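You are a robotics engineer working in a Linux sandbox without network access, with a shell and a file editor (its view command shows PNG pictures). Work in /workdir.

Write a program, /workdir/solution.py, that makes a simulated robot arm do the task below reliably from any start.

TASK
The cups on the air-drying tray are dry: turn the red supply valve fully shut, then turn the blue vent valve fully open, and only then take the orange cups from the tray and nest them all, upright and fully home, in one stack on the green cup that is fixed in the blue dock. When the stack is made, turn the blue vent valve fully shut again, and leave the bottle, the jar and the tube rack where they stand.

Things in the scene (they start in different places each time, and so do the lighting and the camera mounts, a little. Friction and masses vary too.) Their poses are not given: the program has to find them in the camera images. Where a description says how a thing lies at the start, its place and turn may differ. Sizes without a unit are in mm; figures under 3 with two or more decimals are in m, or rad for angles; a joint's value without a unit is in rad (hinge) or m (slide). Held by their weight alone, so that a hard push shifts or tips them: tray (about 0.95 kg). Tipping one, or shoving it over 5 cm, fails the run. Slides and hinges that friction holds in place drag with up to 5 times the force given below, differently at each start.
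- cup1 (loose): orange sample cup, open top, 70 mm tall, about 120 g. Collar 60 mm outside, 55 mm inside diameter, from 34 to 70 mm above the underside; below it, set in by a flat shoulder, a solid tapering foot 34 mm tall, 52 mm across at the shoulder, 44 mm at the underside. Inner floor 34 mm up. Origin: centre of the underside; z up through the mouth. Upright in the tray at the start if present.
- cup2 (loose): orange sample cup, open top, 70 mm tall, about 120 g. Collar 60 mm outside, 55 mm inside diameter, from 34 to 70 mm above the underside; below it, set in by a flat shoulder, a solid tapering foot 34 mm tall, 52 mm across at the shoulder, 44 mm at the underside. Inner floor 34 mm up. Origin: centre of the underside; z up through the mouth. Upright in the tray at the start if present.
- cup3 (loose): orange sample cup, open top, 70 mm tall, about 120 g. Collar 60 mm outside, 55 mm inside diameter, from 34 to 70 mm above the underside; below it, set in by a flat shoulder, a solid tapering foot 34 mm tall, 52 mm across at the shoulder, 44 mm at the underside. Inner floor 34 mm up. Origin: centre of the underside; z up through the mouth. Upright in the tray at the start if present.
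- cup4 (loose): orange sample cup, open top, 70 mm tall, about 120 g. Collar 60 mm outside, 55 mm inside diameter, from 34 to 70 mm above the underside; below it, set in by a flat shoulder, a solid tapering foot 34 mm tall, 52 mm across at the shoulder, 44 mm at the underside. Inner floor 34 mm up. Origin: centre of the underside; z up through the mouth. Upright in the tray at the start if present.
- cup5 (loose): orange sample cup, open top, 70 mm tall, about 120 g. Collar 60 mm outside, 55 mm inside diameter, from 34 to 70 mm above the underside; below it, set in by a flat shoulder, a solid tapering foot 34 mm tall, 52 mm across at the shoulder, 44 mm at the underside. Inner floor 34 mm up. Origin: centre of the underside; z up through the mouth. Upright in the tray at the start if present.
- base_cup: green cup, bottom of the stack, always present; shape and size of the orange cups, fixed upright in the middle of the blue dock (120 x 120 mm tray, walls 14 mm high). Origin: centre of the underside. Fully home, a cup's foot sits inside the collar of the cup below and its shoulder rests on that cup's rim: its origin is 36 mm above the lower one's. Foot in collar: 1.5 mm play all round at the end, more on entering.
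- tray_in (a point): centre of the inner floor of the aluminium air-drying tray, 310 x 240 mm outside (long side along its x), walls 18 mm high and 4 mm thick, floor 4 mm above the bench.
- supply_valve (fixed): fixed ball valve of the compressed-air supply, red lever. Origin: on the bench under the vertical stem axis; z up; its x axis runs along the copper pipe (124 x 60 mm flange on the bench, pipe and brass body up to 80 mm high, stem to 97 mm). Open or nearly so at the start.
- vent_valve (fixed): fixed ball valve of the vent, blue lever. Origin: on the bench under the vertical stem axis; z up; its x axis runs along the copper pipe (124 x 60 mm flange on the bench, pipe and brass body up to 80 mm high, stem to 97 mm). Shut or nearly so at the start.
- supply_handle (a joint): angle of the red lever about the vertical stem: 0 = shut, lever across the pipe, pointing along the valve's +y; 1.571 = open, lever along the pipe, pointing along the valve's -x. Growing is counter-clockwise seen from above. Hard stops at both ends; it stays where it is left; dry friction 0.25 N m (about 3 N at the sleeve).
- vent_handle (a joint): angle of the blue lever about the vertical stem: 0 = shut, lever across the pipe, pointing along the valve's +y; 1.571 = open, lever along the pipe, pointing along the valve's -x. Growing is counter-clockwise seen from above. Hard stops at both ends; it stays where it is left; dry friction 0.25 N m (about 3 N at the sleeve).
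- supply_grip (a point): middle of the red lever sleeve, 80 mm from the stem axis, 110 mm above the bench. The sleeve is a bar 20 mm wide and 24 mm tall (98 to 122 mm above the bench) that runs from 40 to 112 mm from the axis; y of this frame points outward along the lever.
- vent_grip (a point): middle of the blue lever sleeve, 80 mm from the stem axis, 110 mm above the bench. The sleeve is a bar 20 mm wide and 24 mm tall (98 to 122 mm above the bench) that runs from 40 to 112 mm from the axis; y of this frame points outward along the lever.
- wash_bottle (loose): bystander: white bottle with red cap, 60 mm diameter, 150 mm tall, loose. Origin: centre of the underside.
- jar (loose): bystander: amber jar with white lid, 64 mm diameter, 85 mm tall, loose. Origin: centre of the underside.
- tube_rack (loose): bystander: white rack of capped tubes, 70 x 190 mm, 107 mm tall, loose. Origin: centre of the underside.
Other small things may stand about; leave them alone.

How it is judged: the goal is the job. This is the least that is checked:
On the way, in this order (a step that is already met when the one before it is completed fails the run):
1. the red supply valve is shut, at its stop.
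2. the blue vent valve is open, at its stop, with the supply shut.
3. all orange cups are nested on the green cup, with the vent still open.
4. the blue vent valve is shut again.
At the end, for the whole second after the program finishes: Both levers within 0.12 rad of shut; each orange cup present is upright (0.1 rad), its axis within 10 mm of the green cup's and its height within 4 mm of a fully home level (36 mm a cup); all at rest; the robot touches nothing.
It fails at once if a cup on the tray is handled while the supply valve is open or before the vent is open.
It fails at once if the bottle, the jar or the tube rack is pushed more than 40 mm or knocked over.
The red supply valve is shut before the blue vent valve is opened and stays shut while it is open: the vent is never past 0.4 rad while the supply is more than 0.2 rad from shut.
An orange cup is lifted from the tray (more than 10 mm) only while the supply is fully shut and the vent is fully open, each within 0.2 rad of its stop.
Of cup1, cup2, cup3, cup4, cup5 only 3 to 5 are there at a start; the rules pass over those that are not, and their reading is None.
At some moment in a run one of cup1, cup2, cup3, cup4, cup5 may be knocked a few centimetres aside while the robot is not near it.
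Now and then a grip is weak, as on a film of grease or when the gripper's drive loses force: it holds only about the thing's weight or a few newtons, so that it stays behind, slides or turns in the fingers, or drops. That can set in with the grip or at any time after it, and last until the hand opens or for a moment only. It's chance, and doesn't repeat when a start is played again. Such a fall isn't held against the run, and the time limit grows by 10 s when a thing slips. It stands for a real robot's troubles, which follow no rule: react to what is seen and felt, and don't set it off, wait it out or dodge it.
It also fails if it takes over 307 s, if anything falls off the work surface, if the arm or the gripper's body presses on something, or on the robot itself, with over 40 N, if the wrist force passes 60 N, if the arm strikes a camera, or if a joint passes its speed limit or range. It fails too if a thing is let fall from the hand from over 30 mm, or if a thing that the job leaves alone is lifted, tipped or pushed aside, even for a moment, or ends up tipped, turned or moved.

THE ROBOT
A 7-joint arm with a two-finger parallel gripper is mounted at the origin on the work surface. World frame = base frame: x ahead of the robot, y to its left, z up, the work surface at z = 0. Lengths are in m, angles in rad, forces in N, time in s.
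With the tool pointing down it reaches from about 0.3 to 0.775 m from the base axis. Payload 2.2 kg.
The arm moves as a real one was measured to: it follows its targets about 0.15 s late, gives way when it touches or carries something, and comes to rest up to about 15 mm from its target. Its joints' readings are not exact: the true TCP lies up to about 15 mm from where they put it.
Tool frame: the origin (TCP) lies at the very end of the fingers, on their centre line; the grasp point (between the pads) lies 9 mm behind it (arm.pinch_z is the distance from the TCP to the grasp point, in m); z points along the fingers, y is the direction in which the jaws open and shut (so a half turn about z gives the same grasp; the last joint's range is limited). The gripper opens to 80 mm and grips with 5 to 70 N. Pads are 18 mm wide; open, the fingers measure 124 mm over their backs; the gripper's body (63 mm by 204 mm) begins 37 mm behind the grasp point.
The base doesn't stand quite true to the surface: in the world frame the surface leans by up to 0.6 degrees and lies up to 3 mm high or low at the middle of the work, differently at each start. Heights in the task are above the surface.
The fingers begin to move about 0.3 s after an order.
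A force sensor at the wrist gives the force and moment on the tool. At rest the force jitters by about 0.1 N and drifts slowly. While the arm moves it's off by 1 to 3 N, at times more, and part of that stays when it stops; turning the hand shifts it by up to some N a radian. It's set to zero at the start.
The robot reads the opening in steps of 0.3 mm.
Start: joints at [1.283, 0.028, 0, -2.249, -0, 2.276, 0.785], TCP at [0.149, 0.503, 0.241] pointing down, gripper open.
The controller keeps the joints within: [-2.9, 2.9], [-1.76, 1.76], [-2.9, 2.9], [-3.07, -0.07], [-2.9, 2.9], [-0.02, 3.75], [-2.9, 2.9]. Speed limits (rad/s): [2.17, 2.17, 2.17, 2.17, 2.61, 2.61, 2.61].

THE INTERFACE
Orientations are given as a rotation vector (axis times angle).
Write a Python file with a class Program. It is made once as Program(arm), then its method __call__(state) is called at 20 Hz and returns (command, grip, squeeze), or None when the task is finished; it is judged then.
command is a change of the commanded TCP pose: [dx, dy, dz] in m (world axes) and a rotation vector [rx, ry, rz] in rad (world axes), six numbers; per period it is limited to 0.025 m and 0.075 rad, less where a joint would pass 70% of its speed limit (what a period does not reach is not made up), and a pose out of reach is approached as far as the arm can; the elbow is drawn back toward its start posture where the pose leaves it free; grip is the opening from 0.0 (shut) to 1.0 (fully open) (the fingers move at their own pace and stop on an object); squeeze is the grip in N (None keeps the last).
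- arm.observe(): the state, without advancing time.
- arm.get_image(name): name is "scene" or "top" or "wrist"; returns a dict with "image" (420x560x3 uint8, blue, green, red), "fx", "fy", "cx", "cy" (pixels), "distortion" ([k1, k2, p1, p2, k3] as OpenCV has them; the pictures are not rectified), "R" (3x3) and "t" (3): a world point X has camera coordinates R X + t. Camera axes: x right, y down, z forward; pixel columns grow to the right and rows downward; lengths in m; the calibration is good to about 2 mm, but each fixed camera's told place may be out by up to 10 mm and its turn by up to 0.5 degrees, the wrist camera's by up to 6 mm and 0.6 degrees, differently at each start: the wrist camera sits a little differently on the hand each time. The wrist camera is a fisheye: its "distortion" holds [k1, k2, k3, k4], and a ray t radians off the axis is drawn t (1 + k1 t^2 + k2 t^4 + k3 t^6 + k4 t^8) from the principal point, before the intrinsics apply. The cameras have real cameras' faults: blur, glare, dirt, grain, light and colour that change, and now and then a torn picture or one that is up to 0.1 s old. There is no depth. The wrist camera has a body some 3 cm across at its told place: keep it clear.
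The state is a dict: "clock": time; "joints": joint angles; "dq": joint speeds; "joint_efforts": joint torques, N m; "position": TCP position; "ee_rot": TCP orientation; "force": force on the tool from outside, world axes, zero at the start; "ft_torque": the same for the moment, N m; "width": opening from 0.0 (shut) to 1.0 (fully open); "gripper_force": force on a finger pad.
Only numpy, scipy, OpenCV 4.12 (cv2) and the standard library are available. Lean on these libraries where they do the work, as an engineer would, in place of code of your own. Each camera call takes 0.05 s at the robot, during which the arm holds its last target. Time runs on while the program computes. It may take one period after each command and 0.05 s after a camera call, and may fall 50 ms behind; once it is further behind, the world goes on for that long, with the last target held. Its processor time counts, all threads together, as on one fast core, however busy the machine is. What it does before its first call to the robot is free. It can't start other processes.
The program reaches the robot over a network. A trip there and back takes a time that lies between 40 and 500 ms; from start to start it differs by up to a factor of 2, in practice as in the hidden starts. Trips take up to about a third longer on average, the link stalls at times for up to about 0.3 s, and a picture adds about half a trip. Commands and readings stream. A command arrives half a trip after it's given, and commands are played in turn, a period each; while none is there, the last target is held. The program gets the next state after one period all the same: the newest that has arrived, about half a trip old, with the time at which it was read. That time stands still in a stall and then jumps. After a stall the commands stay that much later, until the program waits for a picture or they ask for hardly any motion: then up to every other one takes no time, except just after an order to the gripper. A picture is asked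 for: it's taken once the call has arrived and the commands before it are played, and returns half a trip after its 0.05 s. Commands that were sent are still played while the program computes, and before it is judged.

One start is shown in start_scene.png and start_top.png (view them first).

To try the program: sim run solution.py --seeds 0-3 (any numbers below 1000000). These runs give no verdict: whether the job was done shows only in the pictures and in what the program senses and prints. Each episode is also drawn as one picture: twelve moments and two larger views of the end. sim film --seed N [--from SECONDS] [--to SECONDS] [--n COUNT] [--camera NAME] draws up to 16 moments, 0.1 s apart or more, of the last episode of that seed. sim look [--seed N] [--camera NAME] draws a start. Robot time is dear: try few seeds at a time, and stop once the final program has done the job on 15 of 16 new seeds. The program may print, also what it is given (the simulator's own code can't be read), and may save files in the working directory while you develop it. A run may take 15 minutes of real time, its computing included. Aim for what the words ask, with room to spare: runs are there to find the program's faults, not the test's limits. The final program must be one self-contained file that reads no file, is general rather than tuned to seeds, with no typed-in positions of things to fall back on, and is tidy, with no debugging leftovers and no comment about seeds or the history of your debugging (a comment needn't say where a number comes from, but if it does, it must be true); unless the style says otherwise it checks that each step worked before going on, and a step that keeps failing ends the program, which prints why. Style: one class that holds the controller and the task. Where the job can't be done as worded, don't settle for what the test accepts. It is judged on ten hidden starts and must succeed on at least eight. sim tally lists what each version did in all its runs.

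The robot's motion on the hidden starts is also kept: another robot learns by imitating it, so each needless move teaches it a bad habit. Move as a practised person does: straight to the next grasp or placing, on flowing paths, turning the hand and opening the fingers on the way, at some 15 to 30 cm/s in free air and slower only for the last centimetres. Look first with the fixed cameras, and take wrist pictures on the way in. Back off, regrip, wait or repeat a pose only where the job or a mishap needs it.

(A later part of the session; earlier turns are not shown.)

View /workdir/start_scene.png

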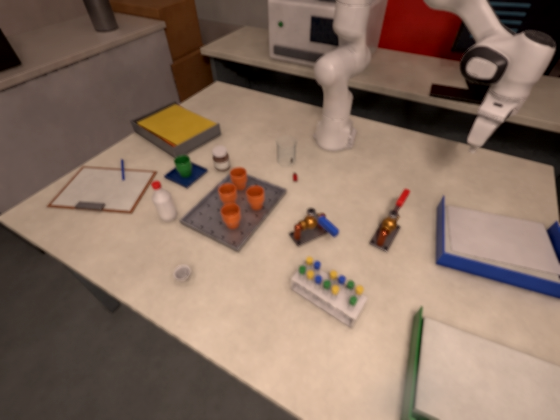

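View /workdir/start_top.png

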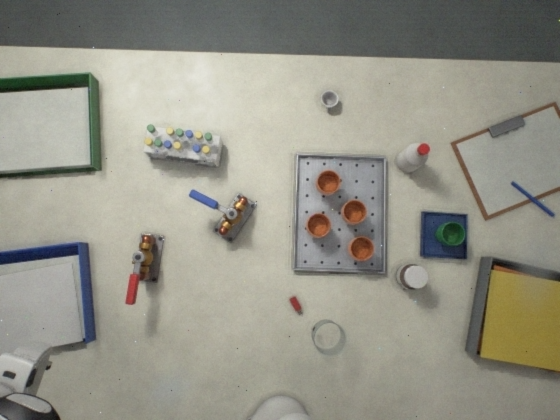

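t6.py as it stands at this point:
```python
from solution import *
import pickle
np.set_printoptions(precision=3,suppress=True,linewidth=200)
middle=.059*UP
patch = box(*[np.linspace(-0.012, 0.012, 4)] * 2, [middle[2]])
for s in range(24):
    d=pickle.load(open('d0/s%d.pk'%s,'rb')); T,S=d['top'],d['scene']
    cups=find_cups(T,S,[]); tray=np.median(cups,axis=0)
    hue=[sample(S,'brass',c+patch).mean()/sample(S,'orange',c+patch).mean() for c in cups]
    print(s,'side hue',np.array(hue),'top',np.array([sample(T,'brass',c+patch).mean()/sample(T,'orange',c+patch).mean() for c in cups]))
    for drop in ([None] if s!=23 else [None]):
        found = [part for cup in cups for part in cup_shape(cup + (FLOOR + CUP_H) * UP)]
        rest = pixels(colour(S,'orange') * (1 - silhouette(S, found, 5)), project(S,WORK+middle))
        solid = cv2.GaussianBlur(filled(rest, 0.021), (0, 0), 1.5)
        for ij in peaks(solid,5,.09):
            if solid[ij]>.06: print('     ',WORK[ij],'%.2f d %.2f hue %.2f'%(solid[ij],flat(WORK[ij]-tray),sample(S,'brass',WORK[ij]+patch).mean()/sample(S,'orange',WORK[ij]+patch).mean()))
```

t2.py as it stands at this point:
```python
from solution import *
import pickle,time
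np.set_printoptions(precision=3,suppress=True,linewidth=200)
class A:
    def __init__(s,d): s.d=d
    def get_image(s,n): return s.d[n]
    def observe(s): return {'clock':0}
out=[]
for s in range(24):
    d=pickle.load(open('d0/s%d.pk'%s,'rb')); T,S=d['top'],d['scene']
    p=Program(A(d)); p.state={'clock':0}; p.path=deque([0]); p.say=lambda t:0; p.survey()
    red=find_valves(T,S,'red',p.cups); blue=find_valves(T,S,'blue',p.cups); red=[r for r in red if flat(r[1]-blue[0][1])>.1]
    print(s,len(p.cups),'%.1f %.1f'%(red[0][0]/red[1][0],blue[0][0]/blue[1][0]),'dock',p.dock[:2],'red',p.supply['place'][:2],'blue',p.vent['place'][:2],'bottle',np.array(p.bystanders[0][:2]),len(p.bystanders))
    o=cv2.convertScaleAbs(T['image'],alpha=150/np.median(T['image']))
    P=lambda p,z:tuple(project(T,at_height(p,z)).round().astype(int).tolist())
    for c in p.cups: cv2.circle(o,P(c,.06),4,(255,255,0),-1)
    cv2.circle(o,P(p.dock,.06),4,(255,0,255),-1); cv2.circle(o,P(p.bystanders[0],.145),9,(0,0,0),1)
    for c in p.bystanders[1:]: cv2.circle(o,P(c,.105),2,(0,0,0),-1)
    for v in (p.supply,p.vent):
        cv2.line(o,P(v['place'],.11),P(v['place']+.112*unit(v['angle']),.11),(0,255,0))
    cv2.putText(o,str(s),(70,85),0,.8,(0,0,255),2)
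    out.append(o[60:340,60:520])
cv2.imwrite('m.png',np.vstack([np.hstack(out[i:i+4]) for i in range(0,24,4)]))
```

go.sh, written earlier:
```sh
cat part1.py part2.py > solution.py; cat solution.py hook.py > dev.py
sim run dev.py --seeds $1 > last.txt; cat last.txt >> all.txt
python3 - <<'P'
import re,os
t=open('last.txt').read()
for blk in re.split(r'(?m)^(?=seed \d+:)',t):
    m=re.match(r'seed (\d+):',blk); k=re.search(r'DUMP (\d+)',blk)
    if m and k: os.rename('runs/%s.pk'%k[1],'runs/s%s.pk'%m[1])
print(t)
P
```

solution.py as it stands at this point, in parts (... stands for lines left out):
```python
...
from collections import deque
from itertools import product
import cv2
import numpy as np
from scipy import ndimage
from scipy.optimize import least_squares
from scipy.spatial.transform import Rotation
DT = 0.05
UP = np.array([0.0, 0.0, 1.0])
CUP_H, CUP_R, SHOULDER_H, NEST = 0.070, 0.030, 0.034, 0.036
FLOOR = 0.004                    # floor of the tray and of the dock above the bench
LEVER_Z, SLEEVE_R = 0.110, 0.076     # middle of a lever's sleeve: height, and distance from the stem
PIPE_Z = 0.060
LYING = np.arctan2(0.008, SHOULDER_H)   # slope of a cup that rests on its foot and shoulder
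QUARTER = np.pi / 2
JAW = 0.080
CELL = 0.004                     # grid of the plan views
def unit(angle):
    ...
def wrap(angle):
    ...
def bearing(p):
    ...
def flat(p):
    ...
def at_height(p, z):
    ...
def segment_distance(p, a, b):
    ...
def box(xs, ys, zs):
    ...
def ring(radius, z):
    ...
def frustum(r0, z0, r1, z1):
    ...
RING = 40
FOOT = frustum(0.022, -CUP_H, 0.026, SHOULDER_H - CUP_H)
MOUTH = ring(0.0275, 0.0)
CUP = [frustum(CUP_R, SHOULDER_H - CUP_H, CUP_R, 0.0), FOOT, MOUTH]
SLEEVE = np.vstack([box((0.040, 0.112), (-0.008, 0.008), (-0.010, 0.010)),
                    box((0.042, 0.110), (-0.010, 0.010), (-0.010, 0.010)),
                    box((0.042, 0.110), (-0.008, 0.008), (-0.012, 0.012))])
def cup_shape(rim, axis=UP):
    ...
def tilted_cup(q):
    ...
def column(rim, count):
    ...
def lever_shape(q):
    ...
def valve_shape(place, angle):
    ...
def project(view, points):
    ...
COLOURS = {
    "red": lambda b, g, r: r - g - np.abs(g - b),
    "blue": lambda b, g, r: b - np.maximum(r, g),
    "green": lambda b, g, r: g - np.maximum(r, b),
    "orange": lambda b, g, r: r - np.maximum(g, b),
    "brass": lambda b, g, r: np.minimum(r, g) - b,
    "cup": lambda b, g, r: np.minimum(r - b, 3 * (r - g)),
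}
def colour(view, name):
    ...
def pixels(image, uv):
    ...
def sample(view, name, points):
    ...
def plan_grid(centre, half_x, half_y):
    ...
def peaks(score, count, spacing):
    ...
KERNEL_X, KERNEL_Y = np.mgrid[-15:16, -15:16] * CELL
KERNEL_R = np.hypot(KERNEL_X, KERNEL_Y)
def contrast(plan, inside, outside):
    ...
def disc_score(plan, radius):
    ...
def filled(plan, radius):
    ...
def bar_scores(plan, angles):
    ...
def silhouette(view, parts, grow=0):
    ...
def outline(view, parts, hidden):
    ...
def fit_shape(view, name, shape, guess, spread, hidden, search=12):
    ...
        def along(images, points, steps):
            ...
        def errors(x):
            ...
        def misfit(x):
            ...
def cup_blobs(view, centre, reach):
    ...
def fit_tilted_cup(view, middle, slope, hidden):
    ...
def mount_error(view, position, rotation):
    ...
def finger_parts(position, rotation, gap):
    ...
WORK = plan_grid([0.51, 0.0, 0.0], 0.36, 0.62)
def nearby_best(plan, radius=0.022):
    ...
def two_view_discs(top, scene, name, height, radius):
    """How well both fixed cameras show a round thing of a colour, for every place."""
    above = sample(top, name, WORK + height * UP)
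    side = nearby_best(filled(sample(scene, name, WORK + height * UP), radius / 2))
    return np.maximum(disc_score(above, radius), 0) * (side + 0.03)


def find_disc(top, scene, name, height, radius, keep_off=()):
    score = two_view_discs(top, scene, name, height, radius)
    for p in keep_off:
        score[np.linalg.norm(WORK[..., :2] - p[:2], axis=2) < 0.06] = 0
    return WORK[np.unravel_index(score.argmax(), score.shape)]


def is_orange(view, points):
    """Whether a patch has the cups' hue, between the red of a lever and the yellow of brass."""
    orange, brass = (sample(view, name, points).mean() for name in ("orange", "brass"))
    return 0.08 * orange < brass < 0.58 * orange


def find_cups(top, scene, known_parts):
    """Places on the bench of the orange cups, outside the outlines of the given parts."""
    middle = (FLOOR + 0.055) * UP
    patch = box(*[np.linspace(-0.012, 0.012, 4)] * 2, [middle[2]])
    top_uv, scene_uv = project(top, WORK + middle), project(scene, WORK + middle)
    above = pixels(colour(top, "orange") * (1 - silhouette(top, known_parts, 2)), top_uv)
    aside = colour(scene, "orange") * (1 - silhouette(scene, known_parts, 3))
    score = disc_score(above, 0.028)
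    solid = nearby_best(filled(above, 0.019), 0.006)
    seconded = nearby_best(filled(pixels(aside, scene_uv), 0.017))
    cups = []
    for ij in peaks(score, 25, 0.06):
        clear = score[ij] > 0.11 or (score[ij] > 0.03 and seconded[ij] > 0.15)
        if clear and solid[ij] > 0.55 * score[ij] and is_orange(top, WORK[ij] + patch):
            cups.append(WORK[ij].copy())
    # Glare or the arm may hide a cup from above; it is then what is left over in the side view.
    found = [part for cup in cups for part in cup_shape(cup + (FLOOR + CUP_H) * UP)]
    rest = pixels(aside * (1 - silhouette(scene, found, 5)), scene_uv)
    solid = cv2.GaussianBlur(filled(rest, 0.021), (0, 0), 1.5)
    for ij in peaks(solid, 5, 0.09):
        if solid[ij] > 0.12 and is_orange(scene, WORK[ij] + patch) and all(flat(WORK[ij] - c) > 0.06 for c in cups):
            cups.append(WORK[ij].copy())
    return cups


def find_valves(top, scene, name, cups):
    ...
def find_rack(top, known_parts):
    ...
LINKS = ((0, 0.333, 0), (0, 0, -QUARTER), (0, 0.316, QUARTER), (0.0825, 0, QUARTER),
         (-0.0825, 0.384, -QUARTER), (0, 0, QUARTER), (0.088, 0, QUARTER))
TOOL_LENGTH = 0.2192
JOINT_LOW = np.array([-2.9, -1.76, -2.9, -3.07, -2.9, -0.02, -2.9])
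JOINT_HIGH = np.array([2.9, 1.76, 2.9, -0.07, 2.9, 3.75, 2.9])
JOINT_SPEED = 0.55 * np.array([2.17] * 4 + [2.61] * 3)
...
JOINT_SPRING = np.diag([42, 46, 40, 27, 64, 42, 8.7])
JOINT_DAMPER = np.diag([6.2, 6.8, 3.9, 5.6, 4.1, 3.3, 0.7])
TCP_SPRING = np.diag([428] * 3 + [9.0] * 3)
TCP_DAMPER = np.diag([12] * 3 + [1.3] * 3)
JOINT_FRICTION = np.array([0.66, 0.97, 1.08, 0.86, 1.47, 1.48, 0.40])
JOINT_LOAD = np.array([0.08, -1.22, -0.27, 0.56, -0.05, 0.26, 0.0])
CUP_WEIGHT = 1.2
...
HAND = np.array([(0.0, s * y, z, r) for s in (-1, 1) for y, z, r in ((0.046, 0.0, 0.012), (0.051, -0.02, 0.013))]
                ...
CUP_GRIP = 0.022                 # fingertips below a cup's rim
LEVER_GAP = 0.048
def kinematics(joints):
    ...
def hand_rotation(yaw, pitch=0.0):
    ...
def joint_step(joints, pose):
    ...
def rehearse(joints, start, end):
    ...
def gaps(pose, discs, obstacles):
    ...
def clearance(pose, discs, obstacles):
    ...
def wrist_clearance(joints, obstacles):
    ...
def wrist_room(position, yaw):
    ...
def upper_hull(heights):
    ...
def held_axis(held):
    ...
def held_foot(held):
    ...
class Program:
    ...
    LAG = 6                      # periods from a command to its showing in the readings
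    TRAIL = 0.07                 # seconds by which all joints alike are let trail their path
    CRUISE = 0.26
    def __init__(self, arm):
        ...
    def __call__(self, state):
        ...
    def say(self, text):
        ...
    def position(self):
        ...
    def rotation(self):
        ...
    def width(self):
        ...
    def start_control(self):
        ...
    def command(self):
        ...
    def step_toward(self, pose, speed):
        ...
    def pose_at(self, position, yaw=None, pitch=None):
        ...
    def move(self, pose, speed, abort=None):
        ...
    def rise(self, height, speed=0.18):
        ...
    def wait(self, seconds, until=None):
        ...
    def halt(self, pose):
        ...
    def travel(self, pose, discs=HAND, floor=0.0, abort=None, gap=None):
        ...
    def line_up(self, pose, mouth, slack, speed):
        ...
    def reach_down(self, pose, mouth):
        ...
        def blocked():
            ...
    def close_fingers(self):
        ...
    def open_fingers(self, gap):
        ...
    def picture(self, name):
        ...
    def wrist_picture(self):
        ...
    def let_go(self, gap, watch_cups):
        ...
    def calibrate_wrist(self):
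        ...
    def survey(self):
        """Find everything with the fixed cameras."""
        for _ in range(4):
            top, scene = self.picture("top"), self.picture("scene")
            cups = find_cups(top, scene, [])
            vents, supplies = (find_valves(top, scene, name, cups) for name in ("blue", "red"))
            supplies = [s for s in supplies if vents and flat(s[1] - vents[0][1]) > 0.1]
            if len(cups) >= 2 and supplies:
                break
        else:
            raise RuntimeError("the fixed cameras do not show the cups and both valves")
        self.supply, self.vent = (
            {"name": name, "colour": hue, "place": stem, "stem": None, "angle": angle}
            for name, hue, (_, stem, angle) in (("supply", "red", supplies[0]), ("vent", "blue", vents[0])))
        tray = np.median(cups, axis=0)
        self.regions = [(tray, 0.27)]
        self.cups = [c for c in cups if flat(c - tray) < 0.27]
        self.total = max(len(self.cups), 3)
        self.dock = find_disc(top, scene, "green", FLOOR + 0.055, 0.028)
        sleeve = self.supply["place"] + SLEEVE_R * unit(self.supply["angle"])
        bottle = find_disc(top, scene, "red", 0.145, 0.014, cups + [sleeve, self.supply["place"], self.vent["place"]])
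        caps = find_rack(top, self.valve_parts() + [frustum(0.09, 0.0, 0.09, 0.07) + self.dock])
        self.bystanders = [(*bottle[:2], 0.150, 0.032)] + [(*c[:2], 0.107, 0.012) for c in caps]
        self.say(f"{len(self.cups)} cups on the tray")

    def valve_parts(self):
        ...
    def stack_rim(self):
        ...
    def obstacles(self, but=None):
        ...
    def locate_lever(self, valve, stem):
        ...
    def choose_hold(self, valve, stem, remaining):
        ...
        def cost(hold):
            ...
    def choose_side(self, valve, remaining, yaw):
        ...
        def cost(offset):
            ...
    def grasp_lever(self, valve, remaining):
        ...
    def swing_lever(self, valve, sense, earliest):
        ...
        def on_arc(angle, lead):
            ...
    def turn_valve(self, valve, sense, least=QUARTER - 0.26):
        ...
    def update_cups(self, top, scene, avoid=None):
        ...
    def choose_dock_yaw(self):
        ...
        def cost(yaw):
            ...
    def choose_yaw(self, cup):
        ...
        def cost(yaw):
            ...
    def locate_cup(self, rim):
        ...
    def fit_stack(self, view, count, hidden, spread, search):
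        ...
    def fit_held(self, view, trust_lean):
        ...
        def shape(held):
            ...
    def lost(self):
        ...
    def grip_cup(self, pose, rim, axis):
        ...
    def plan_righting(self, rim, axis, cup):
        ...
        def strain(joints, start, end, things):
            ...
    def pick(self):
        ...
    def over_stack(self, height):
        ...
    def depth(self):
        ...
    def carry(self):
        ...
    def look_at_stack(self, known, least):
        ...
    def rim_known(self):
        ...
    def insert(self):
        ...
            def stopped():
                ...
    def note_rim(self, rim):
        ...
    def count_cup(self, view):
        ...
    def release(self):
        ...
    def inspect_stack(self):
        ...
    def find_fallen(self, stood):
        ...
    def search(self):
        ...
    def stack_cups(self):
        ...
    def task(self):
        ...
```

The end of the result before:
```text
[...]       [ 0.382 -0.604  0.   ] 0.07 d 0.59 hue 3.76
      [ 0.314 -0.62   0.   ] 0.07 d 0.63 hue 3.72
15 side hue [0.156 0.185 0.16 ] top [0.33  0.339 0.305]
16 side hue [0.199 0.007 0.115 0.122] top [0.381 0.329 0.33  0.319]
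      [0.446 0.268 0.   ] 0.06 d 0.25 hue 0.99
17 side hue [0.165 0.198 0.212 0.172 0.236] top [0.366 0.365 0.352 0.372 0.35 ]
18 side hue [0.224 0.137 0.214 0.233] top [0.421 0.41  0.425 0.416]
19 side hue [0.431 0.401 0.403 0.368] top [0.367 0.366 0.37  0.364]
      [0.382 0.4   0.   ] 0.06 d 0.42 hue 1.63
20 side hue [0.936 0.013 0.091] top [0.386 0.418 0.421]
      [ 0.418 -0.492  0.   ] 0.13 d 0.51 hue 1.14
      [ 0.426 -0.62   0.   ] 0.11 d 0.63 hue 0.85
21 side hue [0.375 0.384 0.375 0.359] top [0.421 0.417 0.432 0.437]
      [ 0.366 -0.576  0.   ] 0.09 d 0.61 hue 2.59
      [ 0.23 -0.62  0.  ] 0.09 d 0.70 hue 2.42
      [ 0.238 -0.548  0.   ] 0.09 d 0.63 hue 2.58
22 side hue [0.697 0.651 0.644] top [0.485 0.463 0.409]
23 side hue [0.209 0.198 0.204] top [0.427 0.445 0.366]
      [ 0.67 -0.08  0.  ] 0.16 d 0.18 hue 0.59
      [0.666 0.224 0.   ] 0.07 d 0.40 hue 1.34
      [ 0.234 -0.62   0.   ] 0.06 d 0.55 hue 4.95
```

```bash
cd /workdir && cat > t6.py <<'P'
from solution import *
import pickle
np.set_printoptions(precision=3,suppress=True,linewidth=200)
middle=.045*UP
for s in range(24):
    d=pickle.load(open('d0/s%d.pk'%s,'rb')); T,S=d['top'],d['scene']
    cups=find_cups(T,S,[]); tray=np.median(cups,axis=0); uv=project(S,WORK+middle)
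    o=pixels(colour(S,'orange'),uv); b=pixels(colour(S,'brass'),uv)
    base=cv2.GaussianBlur(filled(np.maximum(o-.5*b,0),.017),(0,0),3)
    txt=''
    for drop in range(-1,len(cups)):
        found = [part for i,cup in enumerate(cups) if i!=drop for part in cup_shape(cup + (FLOOR + CUP_H) * UP)]
        solid=base*pixels(1 - silhouette(S, found, 5),uv)*(np.linalg.norm(WORK-tray,axis=2)<.3)
        ij=peaks(solid,5,.09)[0]
        txt+=' rest %.2f |'%solid[ij] if drop<0 else ' %.2f(%.0f)'%(solid[ij],1e3*flat(WORK[ij]-cups[drop]))
        if s==23 and drop<0: txt+=str(WORK[ij])
    print(s,txt)
P
python3 t6.py
```

```text
0  rest 0.02 | 0.13(45) 0.10(36) 0.12(39)
1  rest 0.02 | 0.18(24) 0.19(24) 0.16(20) 0.18(24)
2  rest 0.01 | 0.13(24) 0.13(24) 0.13(24) 0.13(28)
3  rest 0.05 | 0.14(12) 0.15(13) 0.15(9) 0.14(8)
4  rest 0.01 | 0.17(29) 0.18(26) 0.15(23) 0.14(34) 0.13(31)
5  rest 0.01 | 0.15(20) 0.15(14) 0.09(4)
6  rest 0.01 | 0.13(17) 0.13(14) 0.12(14) 0.13(20) 0.13(17)
7  rest 0.07 | 0.19(24) 0.22(32) 0.23(30)
8  rest 0.01 | 0.07(13) 0.04(0) 0.04(0) 0.04(6)
9  rest 0.01 | 0.13(29) 0.14(29) 0.15(33) 0.15(32)
10  rest 0.01 | 0.18(16) 0.18(20) 0.17(13) 0.18(16)
11  rest 0.01 | 0.11(16) 0.14(22) 0.18(20)
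12  rest 0.01 | 0.11(20) 0.13(20) 0.13(23) 0.12(17) 0.12(17)
13  rest 0.00 | 0.11(32) 0.11(30) 0.12(27) 0.12(36)
14  rest 0.04 | 0.15(11) 0.16(17) 0.15(11) 0.15(9) 0.16(14)
15  rest 0.04 | 0.20(11) 0.22(20) 0.21(14)
16  rest 0.06 | 0.14(12) 0.08(18) 0.15(13) 0.16(9)
17  rest 0.01 | 0.15(16) 0.16(20) 0.16(20) 0.15(16) 0.14(16)
18  rest 0.00 | 0.17(18) 0.14(18) 0.10(13) 0.18(14)
19  rest 0.01 | 0.10(16) 0.17(36) 0.15(38) 0.14(38)
20  rest 0.02 | 0.04(16) 0.02(277) 0.02(308)
21  rest 0.04 | 0.17(34) 0.19(38) 0.18(34) 0.16(32)
22  rest 0.01 | 0.12(20) 0.13(24) 0.12(24)
23  rest 0.19 |[ 0.642 -0.108  0.   ] 0.19(176) 0.20(24) 0.20(18)
```

```bash
cd /workdir && python3 - <<'P'
s=open('part1.py').read()
def rep(a,b):
    global s
    assert s.count(a)==1,(s.count(a),a)
    s=s.replace(a,b)
a=s.index("def find_disc"); b=s.index("def is_orange")
s=s[:a]+'''def find_dock(top, scene):
    """Place of the green cup: a green disc with blue all round it."""
    around = (np.abs(KERNEL_R - 0.048) < 0.01).astype(np.float32)
    blue = cv2.filter2D(sample(top, "blue", WORK + 0.01 * UP), -1, around)
    score = two_view_discs(top, scene, "green", FLOOR + 0.055, 0.028) * blue * (np.linalg.norm(WORK, axis=2) < 0.82)
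    return WORK[np.unravel_index(score.argmax(), score.shape)]


def find_bottle(top, scene, keep_off):
    """Place of the bottle's red cap, away from the given places."""
    score = two_view_discs(top, scene, "red", 0.145, 0.014)
    for p in keep_off:
        score[np.linalg.norm(WORK[..., :2] - p[:2], axis=2) < 0.06] = 0
    return WORK[np.unravel_index(score.argmax(), score.shape)]


'''+s[b:]
rep("0.08 * orange < brass < 0.58 * orange","0.06 * orange < brass < 0.6 * orange")
a=s.index("    rest = pixels(aside"); b=s.index("    return cups\n")
s=s[:a]+'''    reddish = pixels(np.maximum(aside - 0.5 * colour(scene, "brass"), 0), scene_uv)
    rest = cv2.GaussianBlur(filled(reddish, 0.017), (0, 0), 3) * pixels(1 - silhouette(scene, found, 5), scene_uv)
    for ij in peaks(rest, 5, 0.09):
        if rest[ij] > 0.09 and all(flat(WORK[ij] - c) > 0.07 for c in cups):
            cups.append(WORK[ij].copy())
'''+s[b:]
open('part1.py','w').write(s)
s=open('part2.py').read()
rep('find_disc(top, scene, "green", FLOOR + 0.055, 0.028)','find_dock(top, scene)')
rep('find_disc(top, scene, "red", 0.145, 0.014, cups +','find_bottle(top, scene, cups +')
open('part2.py','w').write(s)
P
cat part1.py part2.py > solution.py; python3 t2.py | cut -c1-60
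cat > t7.py <<'P'
from solution import *
import pickle
np.set_printoptions(precision=3,suppress=True,linewidth=200)
for s in (8,9,10,11,12):
    log,views=pickle.load(open('runs/s%d.pk'%s,'rb'))
    for a,b in zip(views,views[1:]):
        if a[0]=='top' and b[0]=='scene':
            print(s,'%.1f'%a[1],np.array(find_cups(dict(a[2]),dict(b[2]),[])).reshape(-1,3)[:,:2].round(2).tolist())
P
python3 t7.py
```

```text
0 3 30.2 39.3 dock [ 0.51  -0.368] red [0.506 0.212] blue [0
1 4 322.1 16.8 dock [ 0.514 -0.408] red [0.652 0.134] blue [
2 4 115.2 29.4 dock [ 0.534 -0.268] red [0.661 0.222] blue [
3 4 150.4 69.1 dock [ 0.502 -0.292] red [0.477 0.186] blue [
4 5 120.2 216.4 dock [ 0.514 -0.42 ] red [0.461 0.326] blue 
5 3 93.1 39.3 dock [ 0.434 -0.24 ] red [0.586 0.268] blue [0
6 5 120.1 18.9 dock [ 0.578 -0.38 ] red [0.573 0.29 ] blue [
7 3 609.1 119.2 dock [ 0.458 -0.348] red [0.389 0.315] blue 
8 4 138.3 92.8 dock [ 0.594 -0.312] red [0.55  0.204] blue [
9 4 8.3 22.6 dock [ 0.534 -0.2  ] red [0.645 0.342] blue [0.
10 4 376.6 14.4 dock [ 0.498 -0.244] red [0.456 0.278] blue 
11 3 135.9 21.0 dock [ 0.446 -0.348] red [0.345 0.366] blue 
12 5 2864.4 41.6 dock [ 0.542 -0.364] red [0.505 0.314] blue
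13 4 170.9 12.8 dock [ 0.498 -0.36 ] red [0.597 0.214] blue 
14 5 245.7 106.8 dock [ 0.546 -0.308] red [0.625 0.254] blue
15 3 245.2 188.8 dock [ 0.502 -0.38 ] red [0.553 0.158] blue
16 4 551.7 43.4 dock [ 0.526 -0.256] red [0.646 0.244] blue 
17 5 47.1 45.1 dock [ 0.458 -0.272] red [0.521 0.319] blue [
18 4 207.1 31.2 dock [ 0.578 -0.236] red [0.669 0.246] blue 
19 4 750.4 287.0 dock [ 0.522 -0.292] red [0.393 0.41 ] blue
20 3 116.0 22.6 dock [ 0.478 -0.272] red [0.613 0.257] blue 
21 4 46.8 23.0 dock [ 0.51  -0.248] red [0.673 0.243] blue [
22 3 143.4 24.8 dock [ 0.55  -0.208] red [0.517 0.342] blue 
23 4 129.3 449.9 dock [ 0.53  -0.392] red [0.664 0.19 ] blue
8 0.4 [[0.49, 0.04], [0.68, 0.05], [0.68, -0.04], [0.57, -0.04]]
8 22.0 [[0.68, 0.05], [0.68, -0.04], [0.49, 0.04], [0.15, -0.1]]
8 29.8 [[0.49, 0.04], [0.68, 0.05]]
8 38.3 [[0.68, 0.05]]
8 47.0 [[0.53, -0.39]]
9 0.3 [[0.47, -0.03], [0.64, 0.1], [0.67, 0.02], [0.55, 0.05]]
9 20.9 [[0.64, 0.1], [0.55, 0.05], [0.67, 0.02]]
9 28.3 [[0.64, 0.1], [0.67, 0.02]]
9 35.9 [[0.64, 0.1], [0.48, -0.24]]
9 44.0 [[0.44, -0.27]]
10 0.3 [[0.64, 0.09], [0.55, 0.01], [0.65, -0.03], [0.47, 0.09]]
10 19.6 [[0.64, 0.09], [0.65, -0.03], [0.51, 0.08]]
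10 27.2 [[0.64, 0.09], [0.51, 0.08]]
10 35.5 [[0.51, 0.08], [0.47, -0.27]]
10 43.6 [[0.42, -0.31]]
11 0.5 [[0.57, -0.11], [0.5, -0.04], [0.48, -0.14]]
11 13.7 [[0.57, -0.11], [0.5, -0.04], [0.48, -0.14]]
11 20.6 [[0.57, -0.11], [0.5, -0.04], [0.49, -0.14]]
11 27.8 [[0.58, -0.1], [0.52, -0.13]]
11 35.1 [[0.58, -0.1], [0.55, -0.24], [0.41, -0.4]]
12 0.5 [[0.68, -0.1], [0.7, -0.01], [0.61, -0.02], [0.51, -0.08], [0.51, 0.02]]
12 13.0 [[0.68, -0.1], [0.7, -0.01], [0.51, -0.08], [0.61, -0.02], [0.51, 0.02]]
12 16.8 [[0.71, -0.09], [0.7, -0.01], [0.61, -0.02], [0.51, -0.08], [0.51, 0.02]]
12 23.8 [[0.71, -0.09], [0.7, -0.01], [0.61, -0.02], [0.52, -0.08], [0.51, 0.02]]
12 30.3 [[0.71, -0.09], [0.7, -0.01], [0.61, -0.02], [0.51, 0.02]]
12 37.5 [[0.71, -0.09], [0.7, -0.01], [0.51, 0.02], [0.66, -0.21]]
12 44.8 [[0.7, -0.01], [0.51, 0.02], [0.65, -0.21]]
12 54.2 [[0.7, -0.01], [0.65, -0.21], [0.44, -0.5]]
12 66.8 [[0.65, -0.21], [0.4, -0.55]]
```

```bash
cd /workdir && bash go.sh 1 "" | grep -v "enter off"; sim tally | tail -2
```

```text
seed 1: ran (58.41 s, 0.8 s of it while the program computed)
  peaks (forces smoothed over 0.04 s; joint_speed as a share of its limit): {'wrist_N': 20.01, 'joint_speed': 0.46}
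  printed:
       0.5 s  4 cups on the tray
       3.6 s  lever fit [0.6668 0.114  0.1122 2.6513] [ 0.015  -0.02    0.0022] 0.81
       7.2 s  turned 1.44 drag 4.8 17.0 felt True r 0.089
       8.0 s  after: [-0.0086 -0.0051 -0.004 ] 1.195 hand 1.209 share 0.59
       8.0 s  supply valve shut: at its stop after 1.46 rad
      10.2 s  lever fit [0.4588 0.2723 0.1096 1.9549] [-0.0002 -0.0003 -0.0027] 0.96
      13.8 s  turned 1.46 drag 12.2 26.7 felt True r 0.079
      14.5 s  after: [0.0026 0.0057 0.0038] 3.477 hand 3.420 share 0.97
      14.5 s  vent valve open: at its stop after 1.52 rad
      17.4 s  cup fit [ 0.6708 -0.1463  0.0818] [-0.0061 -0.0021  0.0083] 1.00
      18.6 s  grip 0.0595 force 30.0
      20.9 s  held [ 0.0002  0.     -0.0232 -0.0019] -> [-0.001  -0.0006 -0.021   0.0005] 0.99
      20.9 s  stack fit [ 0.5192 -0.4305  0.0783] [-0.0036 -0.0001 -0.0035] 0.85
      22.3 s  seat depth 0.0316 off [-0.0005  0.0009  0.001 ] force [-3.8  6.9 21.8]
      23.1 s  placed fit [0.0002 0.0013 0.0032] 1.00
      23.1 s  cup 1 is nested
      25.3 s  cup fit [ 0.5701 -0.1027  0.0808] [-0.0007 -0.0003 -0.0011] 0.99
      26.6 s  grip 0.0604 force 30.0
      29.0 s  held [ 0.0015  0.     -0.0233 -0.0011] -> [ 0.0012 -0.0001 -0.0219  0.0007] 0.96
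      29.0 s  stack fit [ 0.5169 -0.4304  0.1173] [-0.0025 -0.0012 -0.0002] 1.00
      30.4 s  seat depth 0.0340 off [-0.0003  0.0011  0.001 ] force [-2.9  3.3 15.7]
      31.1 s  placed fit [ 0.0004  0.0004 -0.0001] 0.97
      31.1 s  cup 2 is nested
      33.4 s  cup fit [ 0.4773 -0.0782  0.0801] [-0.0008  0.0045 -0.0007] 0.99
      34.7 s  grip 0.0598 force 30.0
      37.3 s  held [ 0.0019  0.     -0.0236  0.0008] -> [ 0.0013 -0.0004 -0.0216  0.0037] 0.98
      37.3 s  stack fit [ 0.5174 -0.4296  0.1531] [-0.0023 -0.0008 -0.0003] 0.93
      38.6 s  seat depth 0.0345 off [-0.0002  0.001   0.001 ] force [-0.6  1.4  8.8]
      39.3 s  placed fit [ 0.0002  0.0011 -0.0001] 1.00
      39.3 s  cup 3 is nested
      42.0 s  cup fit [ 0.6373 -0.0228  0.0808] [-0.012   0.0074  0.0007] 0.97
      43.4 s  grip 0.0601 force 30.0
      46.2 s  held [ 0.0011  0.     -0.0236 -0.0008] -> [ 0.0008 -0.0003 -0.0217  0.0016] 0.97
      46.2 s  stack fit [ 0.5173 -0.4283  0.189 ] [-0.0027 -0.0006 -0.0003] 0.86
      47.5 s  seat depth 0.0344 off [-0.      0.0011  0.001 ] force [-0.4  0.8  4.6]
      48.3 s  placed fit [ 0.0003  0.0009 -0.0001] 0.95
      48.3 s  cup 4 is nested
      51.9 s  lever fit [0.4635 0.2771 0.1103 3.4935] [0.0047 0.0048 0.0007] 1.00
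      55.4 s  turned 1.52 drag 14.3 21.7 felt True r 0.089
      56.2 s  after: [-0.0052 -0.0037  0.0004] 1.931 hand 1.971 share 0.85
      56.2 s  vent valve shut: at its stop after 1.56 rad
      57.0 s  done: 4 cups nested, both valves shut
    DUMP 95382878
seed 1 drawn, picture: /workdir/pics/film_38_1.png
1 run

version 9, dev.py: 1 runs, on seeds 1; peak wrist force 20 N, highest fall 0 mm, largest shift of a thing to be left alone 0 mm
The program as it stands hasn't run.
```

View /workdir/pics/film_38_1.png

```bash
cd /workdir && python3 - <<'P'
import pickle,cv2,numpy as np
log,views=pickle.load(open('runs/s1.pk','rb'))
T=[v[2]['image'] for v in views if v[0]=='top']; W=[v[2]['image'] for v in views if v[0]=='wrist']
z=lambda i:cv2.resize(i[100:220,130:270],None,fx=4.5,fy=4.5,interpolation=cv2.INTER_CUBIC)
cv2.imwrite('m2.png',np.hstack([z(T[0]),z(T[-1]),cv2.resize(W[2],(720,540))]))
P
```

View /workdir/m2.png

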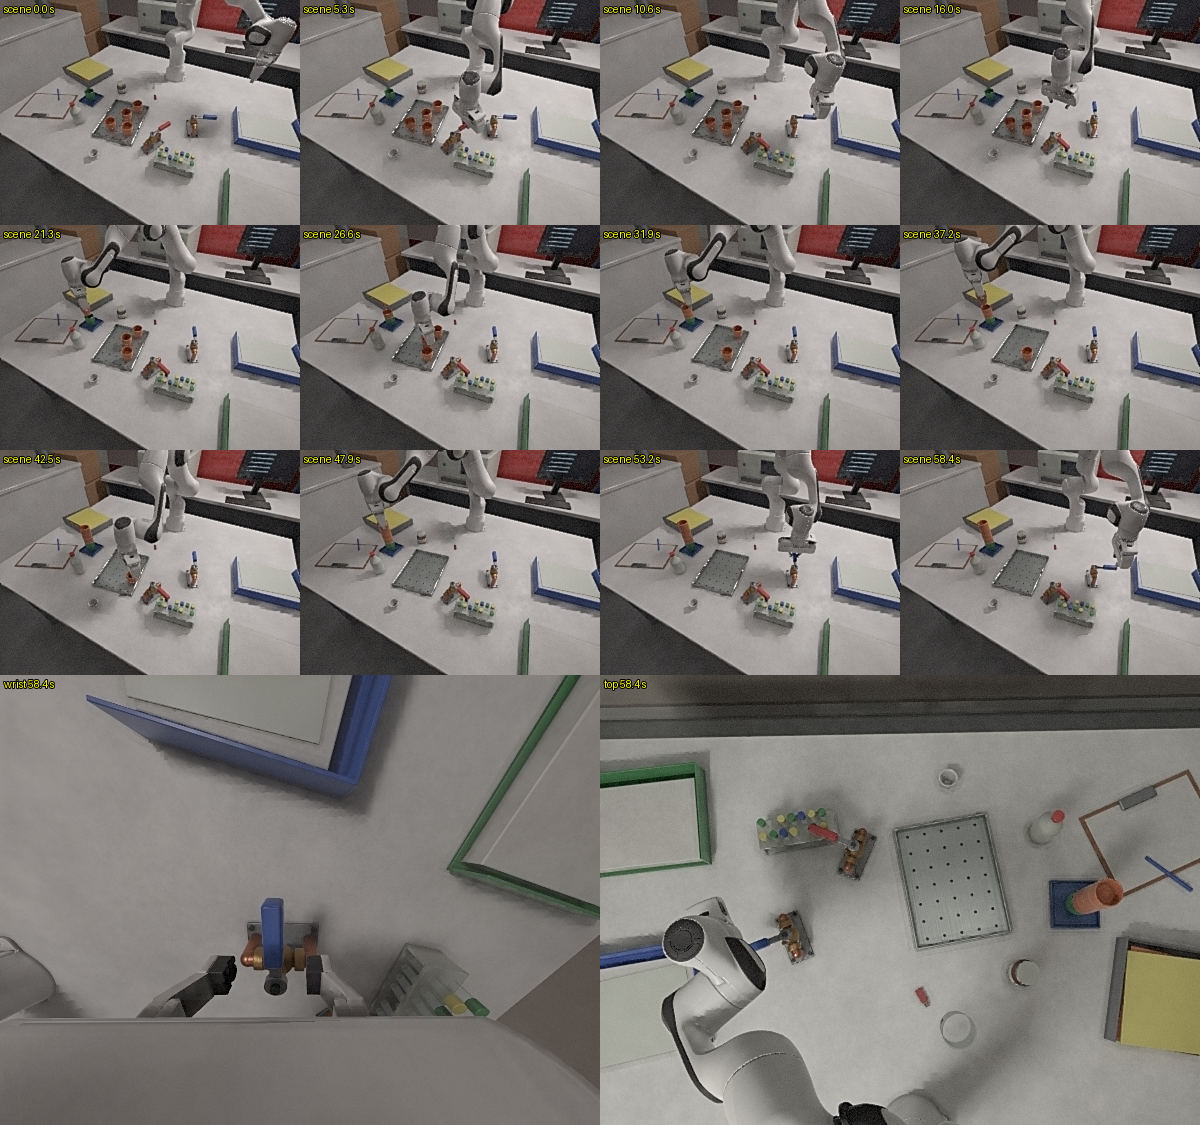

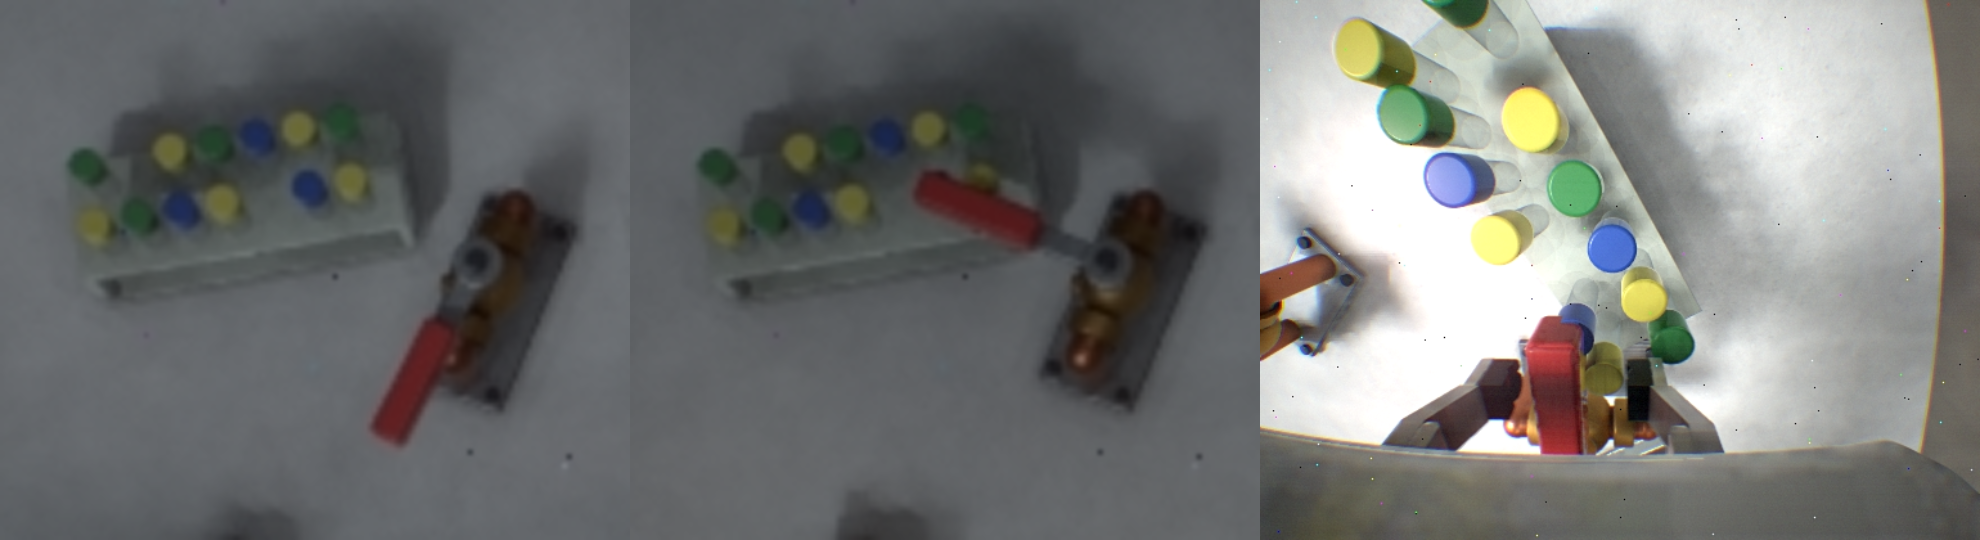

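```bash
cd /workdir && bash go.sh 11-12 "'lift',None,'mid'" | grep -v "lever fit\|after:\|enter off"
```

```text
seed 11: ran (65.29 s, 1.41 s of it while the program computed)
  peaks (forces smoothed over 0.04 s; joint_speed as a share of its limit): {'wrist_N': 16.08, 'joint_speed': 0.61}
  printed:
       0.6 s  3 cups on the tray
       7.2 s  turned 1.37 drag 10.5 21.8 felt True r 0.085
       8.1 s  supply valve shut: at its stop after 1.42 rad
      13.7 s  turned 1.45 drag 14.5 22.9 felt True r 0.078
      14.6 s  vent valve open: at its stop after 1.54 rad
      17.2 s  cup fit [ 0.494  -0.1459  0.078 ] [-0.0023  0.0025  0.0096] 0.99
      18.5 s  grip 0.0601 force 30.0
       FORCED DROP lift 18.4833
      19.9 s  the cup is out of the fingers
      22.8 s  cup fit [ 0.5028 -0.1494  0.0784] [0.0009 0.0005 0.0003] 0.91
      24.1 s  grip 0.0604 force 30.0
      26.1 s  held [ 0.001   0.     -0.0239 -0.0022] -> [-0.0009 -0.0002 -0.0205  0.0057] 0.98
      26.1 s  stack fit [ 0.4543 -0.3531  0.0763] [-0.0045  0.0003 -0.0021] 0.84
      27.6 s  seat depth 0.0364 off [-0.0006  0.0013  0.001 ] force [-3.3  2.4 13.3]
      28.4 s  placed fit [-0.0008  0.0015  0.0004] 0.98
      28.4 s  cup 1 is nested
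      30.5 s  cup fit [ 0.5838 -0.1145  0.0774] [-0.0031 -0.0011 -0.001 ] 0.94
      31.9 s  grip 0.0604 force 30.0
       FORCED DROP mid 32.85
      33.8 s  the cup is out of the fingers
      35.5 s  placed fit [-0.0092  0.0096 -0.0129] 0.54
      37.2 s  cup fit [ 0.4918 -0.239   0.0717] [-0.0279 -0.0165 -0.0057] 0.37
      37.2 s  lying fit [ 0.495  -0.2273  0.0385] [0.23 0.95 0.21] 1.00
      37.2 s  the cup lies on its side
      37.2 s  righting cost 0.31 [ 0.49079378 -0.24486359  0.02929649  1.3375606  -0.5       ] 1.1999999999999993
      40.2 s  grip 0.0595 force 30.0
      43.0 s  held [ 0.0126  0.     -0.0175  0.8688] -> [ 1.210e-02 -3.000e-04 -2.020e-02  8.685e-01] 0.67
      43.0 s  stack fit [ 0.4477 -0.3518  0.1121] [-0.0058 -0.0002 -0.0006] 1.00
      44.0 s  held [ 1.210e-02 -3.000e-04 -2.020e-02  8.685e-01] -> [ 1.260e-02 -3.000e-04 -2.150e-02  8.693e-01] 0.82
      44.0 s  stack fit [ 0.4477 -0.3518  0.1121] [0. 0. 0.] 0.00
      45.6 s  seat depth 0.0347 off [ 0.0016 -0.0004  0.001 ] force [-1.7 -0.7  7.2]
      46.4 s  placed fit [ 0.0018  0.0001 -0.0014] 0.91
      46.4 s  cup 2 is nested
      48.7 s  cup fit [ 0.5095 -0.0541  0.0736] [-0.0023  0.0044 -0.0038] 0.86
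      50.1 s  grip 0.0604 force 30.0
      52.6 s  held [ 0.0005  0.     -0.0232  0.0024] -> [ 0.0018 -0.0005 -0.0236  0.0066] 0.97
      52.6 s  stack fit [ 0.453  -0.3541  0.1461] [ 0.0035 -0.0025 -0.0006] 0.87
      54.0 s  seat depth 0.0317 off [-0.001 -0.     0.001] force [-0.9  0.7  5.7]
      54.8 s  placed fit [-0.0012  0.001   0.0027] 0.98
      54.8 s  cup 3 is nested
      62.0 s  turned 1.49 drag 12.0 23.3 felt True r 0.083
      62.9 s  vent valve shut: at its stop after 1.57 rad
      63.6 s  done: 3 cups nested, both valves shut
    DUMP 97517154
seed 12: ran (140.22 s, 3.42 s of it while the program computed)
  peaks (forces smoothed over 0.04 s; joint_speed as a share of its limit): {'wrist_N': 21.16, 'joint_speed': 0.73}
  printed:
       0.6 s  5 cups on the tray
       7.1 s  turned 1.37 drag 8.5 23.0 felt True r 0.090
       7.9 s  supply valve shut: at its stop after 1.42 rad
      12.8 s  turned 1.43 drag 19.5 29.0 felt True r 0.079
      13.7 s  vent valve open: at its stop after 1.51 rad
      16.4 s  cup fit [ 0.5143 -0.097   0.0692] [ 0.0019 -0.0018 -0.0028] 0.38
      16.4 s  lying fit [ 0.5272 -0.1381  0.0365] [-0.12 -0.96  0.24] 0.42
      17.0 s  cup fit [ 0.5139 -0.0977  0.0703] [ 0.0015 -0.0025 -0.0018] 0.45
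      17.0 s  lying fit [ 0.5067 -0.087   0.0522] [-0.68  0.64  0.35] 0.46
      17.6 s  cup fit [ 0.514 -0.098  0.07 ] [ 0.0015 -0.0028 -0.002 ] 0.40
      17.6 s  lying fit [ 0.5589 -0.1097  0.0405] [0.94 0.12 0.31] 0.40
      17.9 s  no cup where one was expected
      19.5 s  cup fit [ 0.6186 -0.0408  0.0686] [ 0.0102  0.0025 -0.0034] 0.49
      19.5 s  lying fit [ 0.6592 -0.0651  0.0309] [ 0.7  -0.63  0.33] 0.40
      19.9 s  cup fit [ 0.6184 -0.0405  0.0709] [ 0.01    0.0028 -0.0012] 0.36
      19.9 s  lying fit [ 0.6092 -0.0308  0.0561] [-0.7   0.62  0.36] 0.44
      20.4 s  cup fit [ 0.6197 -0.0418  0.0695] [ 0.0113  0.0015 -0.0026] 0.41
      20.4 s  lying fit [ 0.6548 -0.0744  0.0357] [ 0.36 -0.9   0.25] 0.39
      20.7 s  no cup where one was expected
      22.4 s  cup fit [ 0.7159 -0.1059  0.0786] [-0.0005  0.0094  0.0065] 0.72
      23.7 s  grip 0.0607 force 30.3
       FORCED DROP lift 23.7083
      25.1 s  the cup is out of the fingers
      28.1 s  cup fit [ 0.508  -0.0922  0.0789] [-0.0039 -0.0143  0.0003] 0.86
      29.5 s  grip 0.0604 force 30.2
      30.1 s  the cup is out of the fingers
      31.5 s  cup fit [ 0.506  -0.0906  0.0812] [-0.002   0.0016  0.0023] 0.64
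      31.5 s  lying fit [ 0.5047 -0.0904  0.0715] [-0.47  0.54  0.7 ] 0.53
      33.0 s  grip 0.0595 force 30.0
       FORCED DROP mid 34.05
      35.0 s  the cup is out of the fingers
      36.9 s  placed fit [0.0062 0.0002 0.0018] 0.06
      38.6 s  cup fit [ 0.5759 -0.2179  0.0836] [ 0.0019 -0.0033  0.0024] 0.40
      38.6 s  lying fit [ 0.5788 -0.2019  0.0421] [-0.09  0.98  0.19] 1.00
      38.6 s  the cup lies on its side
      38.6 s  righting cost 0.31 [ 0.58046669 -0.21993209  0.03303883  1.66398452 -0.5       ] 1.5999999999999988
      41.6 s  grip 0.0595 force 30.0
      44.7 s  held [ 0.014   0.     -0.0165  0.8789] -> [ 1.540e-02  1.000e-04 -2.300e-02  8.781e-01] 0.85
      44.7 s  stack fit [ 0.5371 -0.3735  0.0812] [-0.0049  0.0051  0.0001] 1.00
      46.0 s  held [ 1.540e-02  1.000e-04 -2.300e-02  8.781e-01] -> [ 1.550e-02  1.000e-04 -2.320e-02  8.775e-01] 0.87
      46.0 s  stack fit [ 0.5371 -0.3735  0.0812] [0. 0. 0.] 0.00
      50.3 s  seat depth 0.0338 off [0.0014 0.0043 0.001 ] force [-3.5  0.6  9.9]
      51.1 s  placed fit [ 0.0023  0.0046 -0.    ] 0.90
      51.1 s  cup 1 is nested
      53.8 s  cup fit [ 0.7173 -0.1075  0.0832] [-0.0007  0.0031  0.002 ] 0.85
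      58.0 s  grip 0.0595 force 29.9
      60.5 s  held [-0.0072  0.     -0.0212  0.0011] -> [-0.0036  0.0002 -0.0219  0.0724] 0.81
      60.5 s  stack fit [ 0.5393 -0.3704  0.1168] [-0.0001 -0.0015 -0.0005] 0.63
      64.2 s  seat depth -0.0005 off [-0.0005  0.007   0.001 ] force [ 0.3 -0.7  6.9]
      64.2 s  the cup is not home; looking again
      64.8 s  held [-0.0036  0.0002 -0.0219  0.0724] -> [-0.0038  0.0002 -0.0216  0.0732] 0.83
      64.8 s  stack fit [ 0.5396 -0.3703  0.1165] [ 0.0003  0.0001 -0.0003] 0.73
      68.4 s  seat depth -0.0007 off [-0.0008  0.007   0.001 ] force [ 0.5  1.3 10.3]
      68.4 s  the cup is not home; looking again
      69.2 s  held [-0.0038  0.0002 -0.0216  0.0732] -> [-0.0036  0.0003 -0.0219  0.0729] 0.86
      69.2 s  stack fit [ 0.5391 -0.3708  0.116 ] [-0.0005 -0.0005 -0.0005] 0.70
      72.8 s  seat depth -0.0014 off [-0.0001  0.008   0.001 ] force [-0.7  1.7 12.3]
      72.8 s  the cup is not home; looking again
      73.4 s  held [-0.0036  0.0003 -0.0219  0.0729] -> [-0.0038  0.0002 -0.0217  0.074 ] 0.85
      73.4 s  stack fit [ 0.5394 -0.3707  0.1153] [ 0.0004  0.0001 -0.0007] 0.66
      76.9 s  seat depth -0.0019 off [0.0004 0.0056 0.001 ] force [-0.2  0.2  5.8]
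      76.9 s  the cup is not home; looking again
      77.5 s  held [-0.0038  0.0002 -0.0217  0.074 ] -> [-0.0037  0.0003 -0.0218  0.0734] 0.87
      77.5 s  stack fit [ 0.5398 -0.3709  0.1145] [ 0.0003 -0.0002 -0.0008] 0.69
      81.1 s  seat depth -0.0029 off [-0.0014  0.0072  0.001 ] force [-0.3  0.5  9.2]
      81.1 s  the cup is not home; looking again
      81.7 s  held [-0.0037  0.0003 -0.0218  0.0734] -> [-0.0038  0.0003 -0.0217  0.0729] 0.87
      81.7 s  stack fit [ 0.5396 -0.3712  0.114 ] [-0.0002 -0.0002 -0.0005] 0.67
      86.0 s  seat depth 0.0271 off [-0.      0.0031  0.001 ] force [ 1.8 -3.1  1.9]
      86.7 s  placed fit [0.0001 0.0028 0.0024] 0.67
      86.7 s  cup 2 is nested
      89.4 s  cup fit [ 0.6095 -0.0352  0.081 ] [ 0.0042  0.0003 -0.0022] 0.93
      92.7 s  grip 0.0595 force 30.0
      95.3 s  held [-0.0034  0.     -0.0216  0.0032] -> [-0.0059 -0.     -0.0161 -0.0796] 0.74
      95.3 s  stack fit [ 0.5375 -0.3689  0.1522] [-0.0023 -0.0005 -0.0002] 0.65
      99.2 s  seat depth -0.0025 off [-0.0005  0.0083  0.001 ] force [-0.9 -0.1  4.9]
      99.2 s  the cup is not home; looking again
     100.0 s  held [-0.0059 -0.     -0.0161 -0.0796] -> [-0.005  -0.0002 -0.0162 -0.0724] 0.71
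     100.0 s  stack fit [ 0.5396 -0.3675  0.1515] [-0.0001  0.001  -0.0008] 0.79
     104.4 s  seat depth 0.0281 off [-0.0021  0.0072  0.001 ] force [-0.6 -2.6  4. ]
     105.2 s  placed fit [0.0026 0.0017 0.0038] 0.96
     105.2 s  cup 3 is nested
     107.8 s  cup fit [0.5106 0.0087 0.0786] [ 0.0012  0.0039 -0.0025] 0.96
     110.2 s  grip 0.0604 force 30.0
     113.0 s  held [-0.0035  0.     -0.0216 -0.0024] -> [-0.0039 -0.0003 -0.0212  0.0007] 0.85
     113.0 s  stack fit [ 0.5374 -0.3638  0.1911] [-0.0048  0.0019 -0.0003] 0.75
     116.7 s  seat depth 0.0016 off [-0.0008  0.0085  0.001 ] force [ 0.3  2.6 10.1]
     116.7 s  the cup is not home; looking again
     117.3 s  held [-0.0039 -0.0003 -0.0212  0.0007] -> [-0.0036 -0.0002 -0.0215  0.0019] 0.84
     117.3 s  stack fit [ 0.5384 -0.3652  0.1907] [ 0.001  -0.0014 -0.0004] 0.65
     121.1 s  seat depth 0.0011 off [0.0005 0.0091 0.001 ] force [-1.3 -0.   7. ]
     121.1 s  the cup is not home; looking again
     121.7 s  held [-0.0036 -0.0002 -0.0215  0.0019] -> [-0.0038 -0.0002 -0.0213  0.0045] 0.83
     121.7 s  stack fit [ 0.5381 -0.3651  0.1903] [-0.0003  0.0001 -0.0004] 0.74
     125.4 s  seat depth 0.0010 off [-0.0001  0.0089  0.001 ] force [-0.   0.7  9.7]
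     125.4 s  the cup is not home; looking again
     126.0 s  held [-0.0038 -0.0002 -0.0213  0.0045] -> [-0.0035 -0.0002 -0.0217  0.006 ] 0.86
     126.0 s  stack fit [ 0.5384 -0.3655  0.1899] [ 0.0003 -0.0004 -0.0004] 0.72
     129.7 s  seat depth 0.0002 off [-0.0003  0.0091  0.001 ] force [ 1.1  3.3 12.8]
     129.7 s  the cup is not home; looking again
     130.3 s  held [-0.0035 -0.0002 -0.0217  0.006 ] -> [-0.0038 -0.0002 -0.0213  0.0065] 0.80
     130.3 s  stack fit [ 0.5383 -0.3656  0.1895] [-0.0001 -0.0001 -0.0004] 0.74
     134.0 s  seat depth -0.0001 off [0.0006 0.0086 0.001 ] force [-0.2  0.1  6.9]
     134.0 s  the cup is not home; looking again
     134.6 s  held [-0.0038 -0.0002 -0.0213  0.0065] -> [-0.0037 -0.0002 -0.0214  0.0062] 0.79
     134.6 s  stack fit [ 0.5387 -0.3654  0.1892] [ 0.0004  0.0002 -0.0002] 0.84
     138.4 s  seat depth -0.0002 off [-0.0002  0.0089  0.001 ] force [ 0.8  1.9 11.2]
     138.4 s  the cup is not home; looking again
     138.8 s  stopped: the cup does not go into the stack
    DUMP 17755246
seed 11 drawn, picture: /workdir/pics/film_40_11.png
seed 12 drawn, picture: /workdir/pics/film_40_12.png
2 run
```

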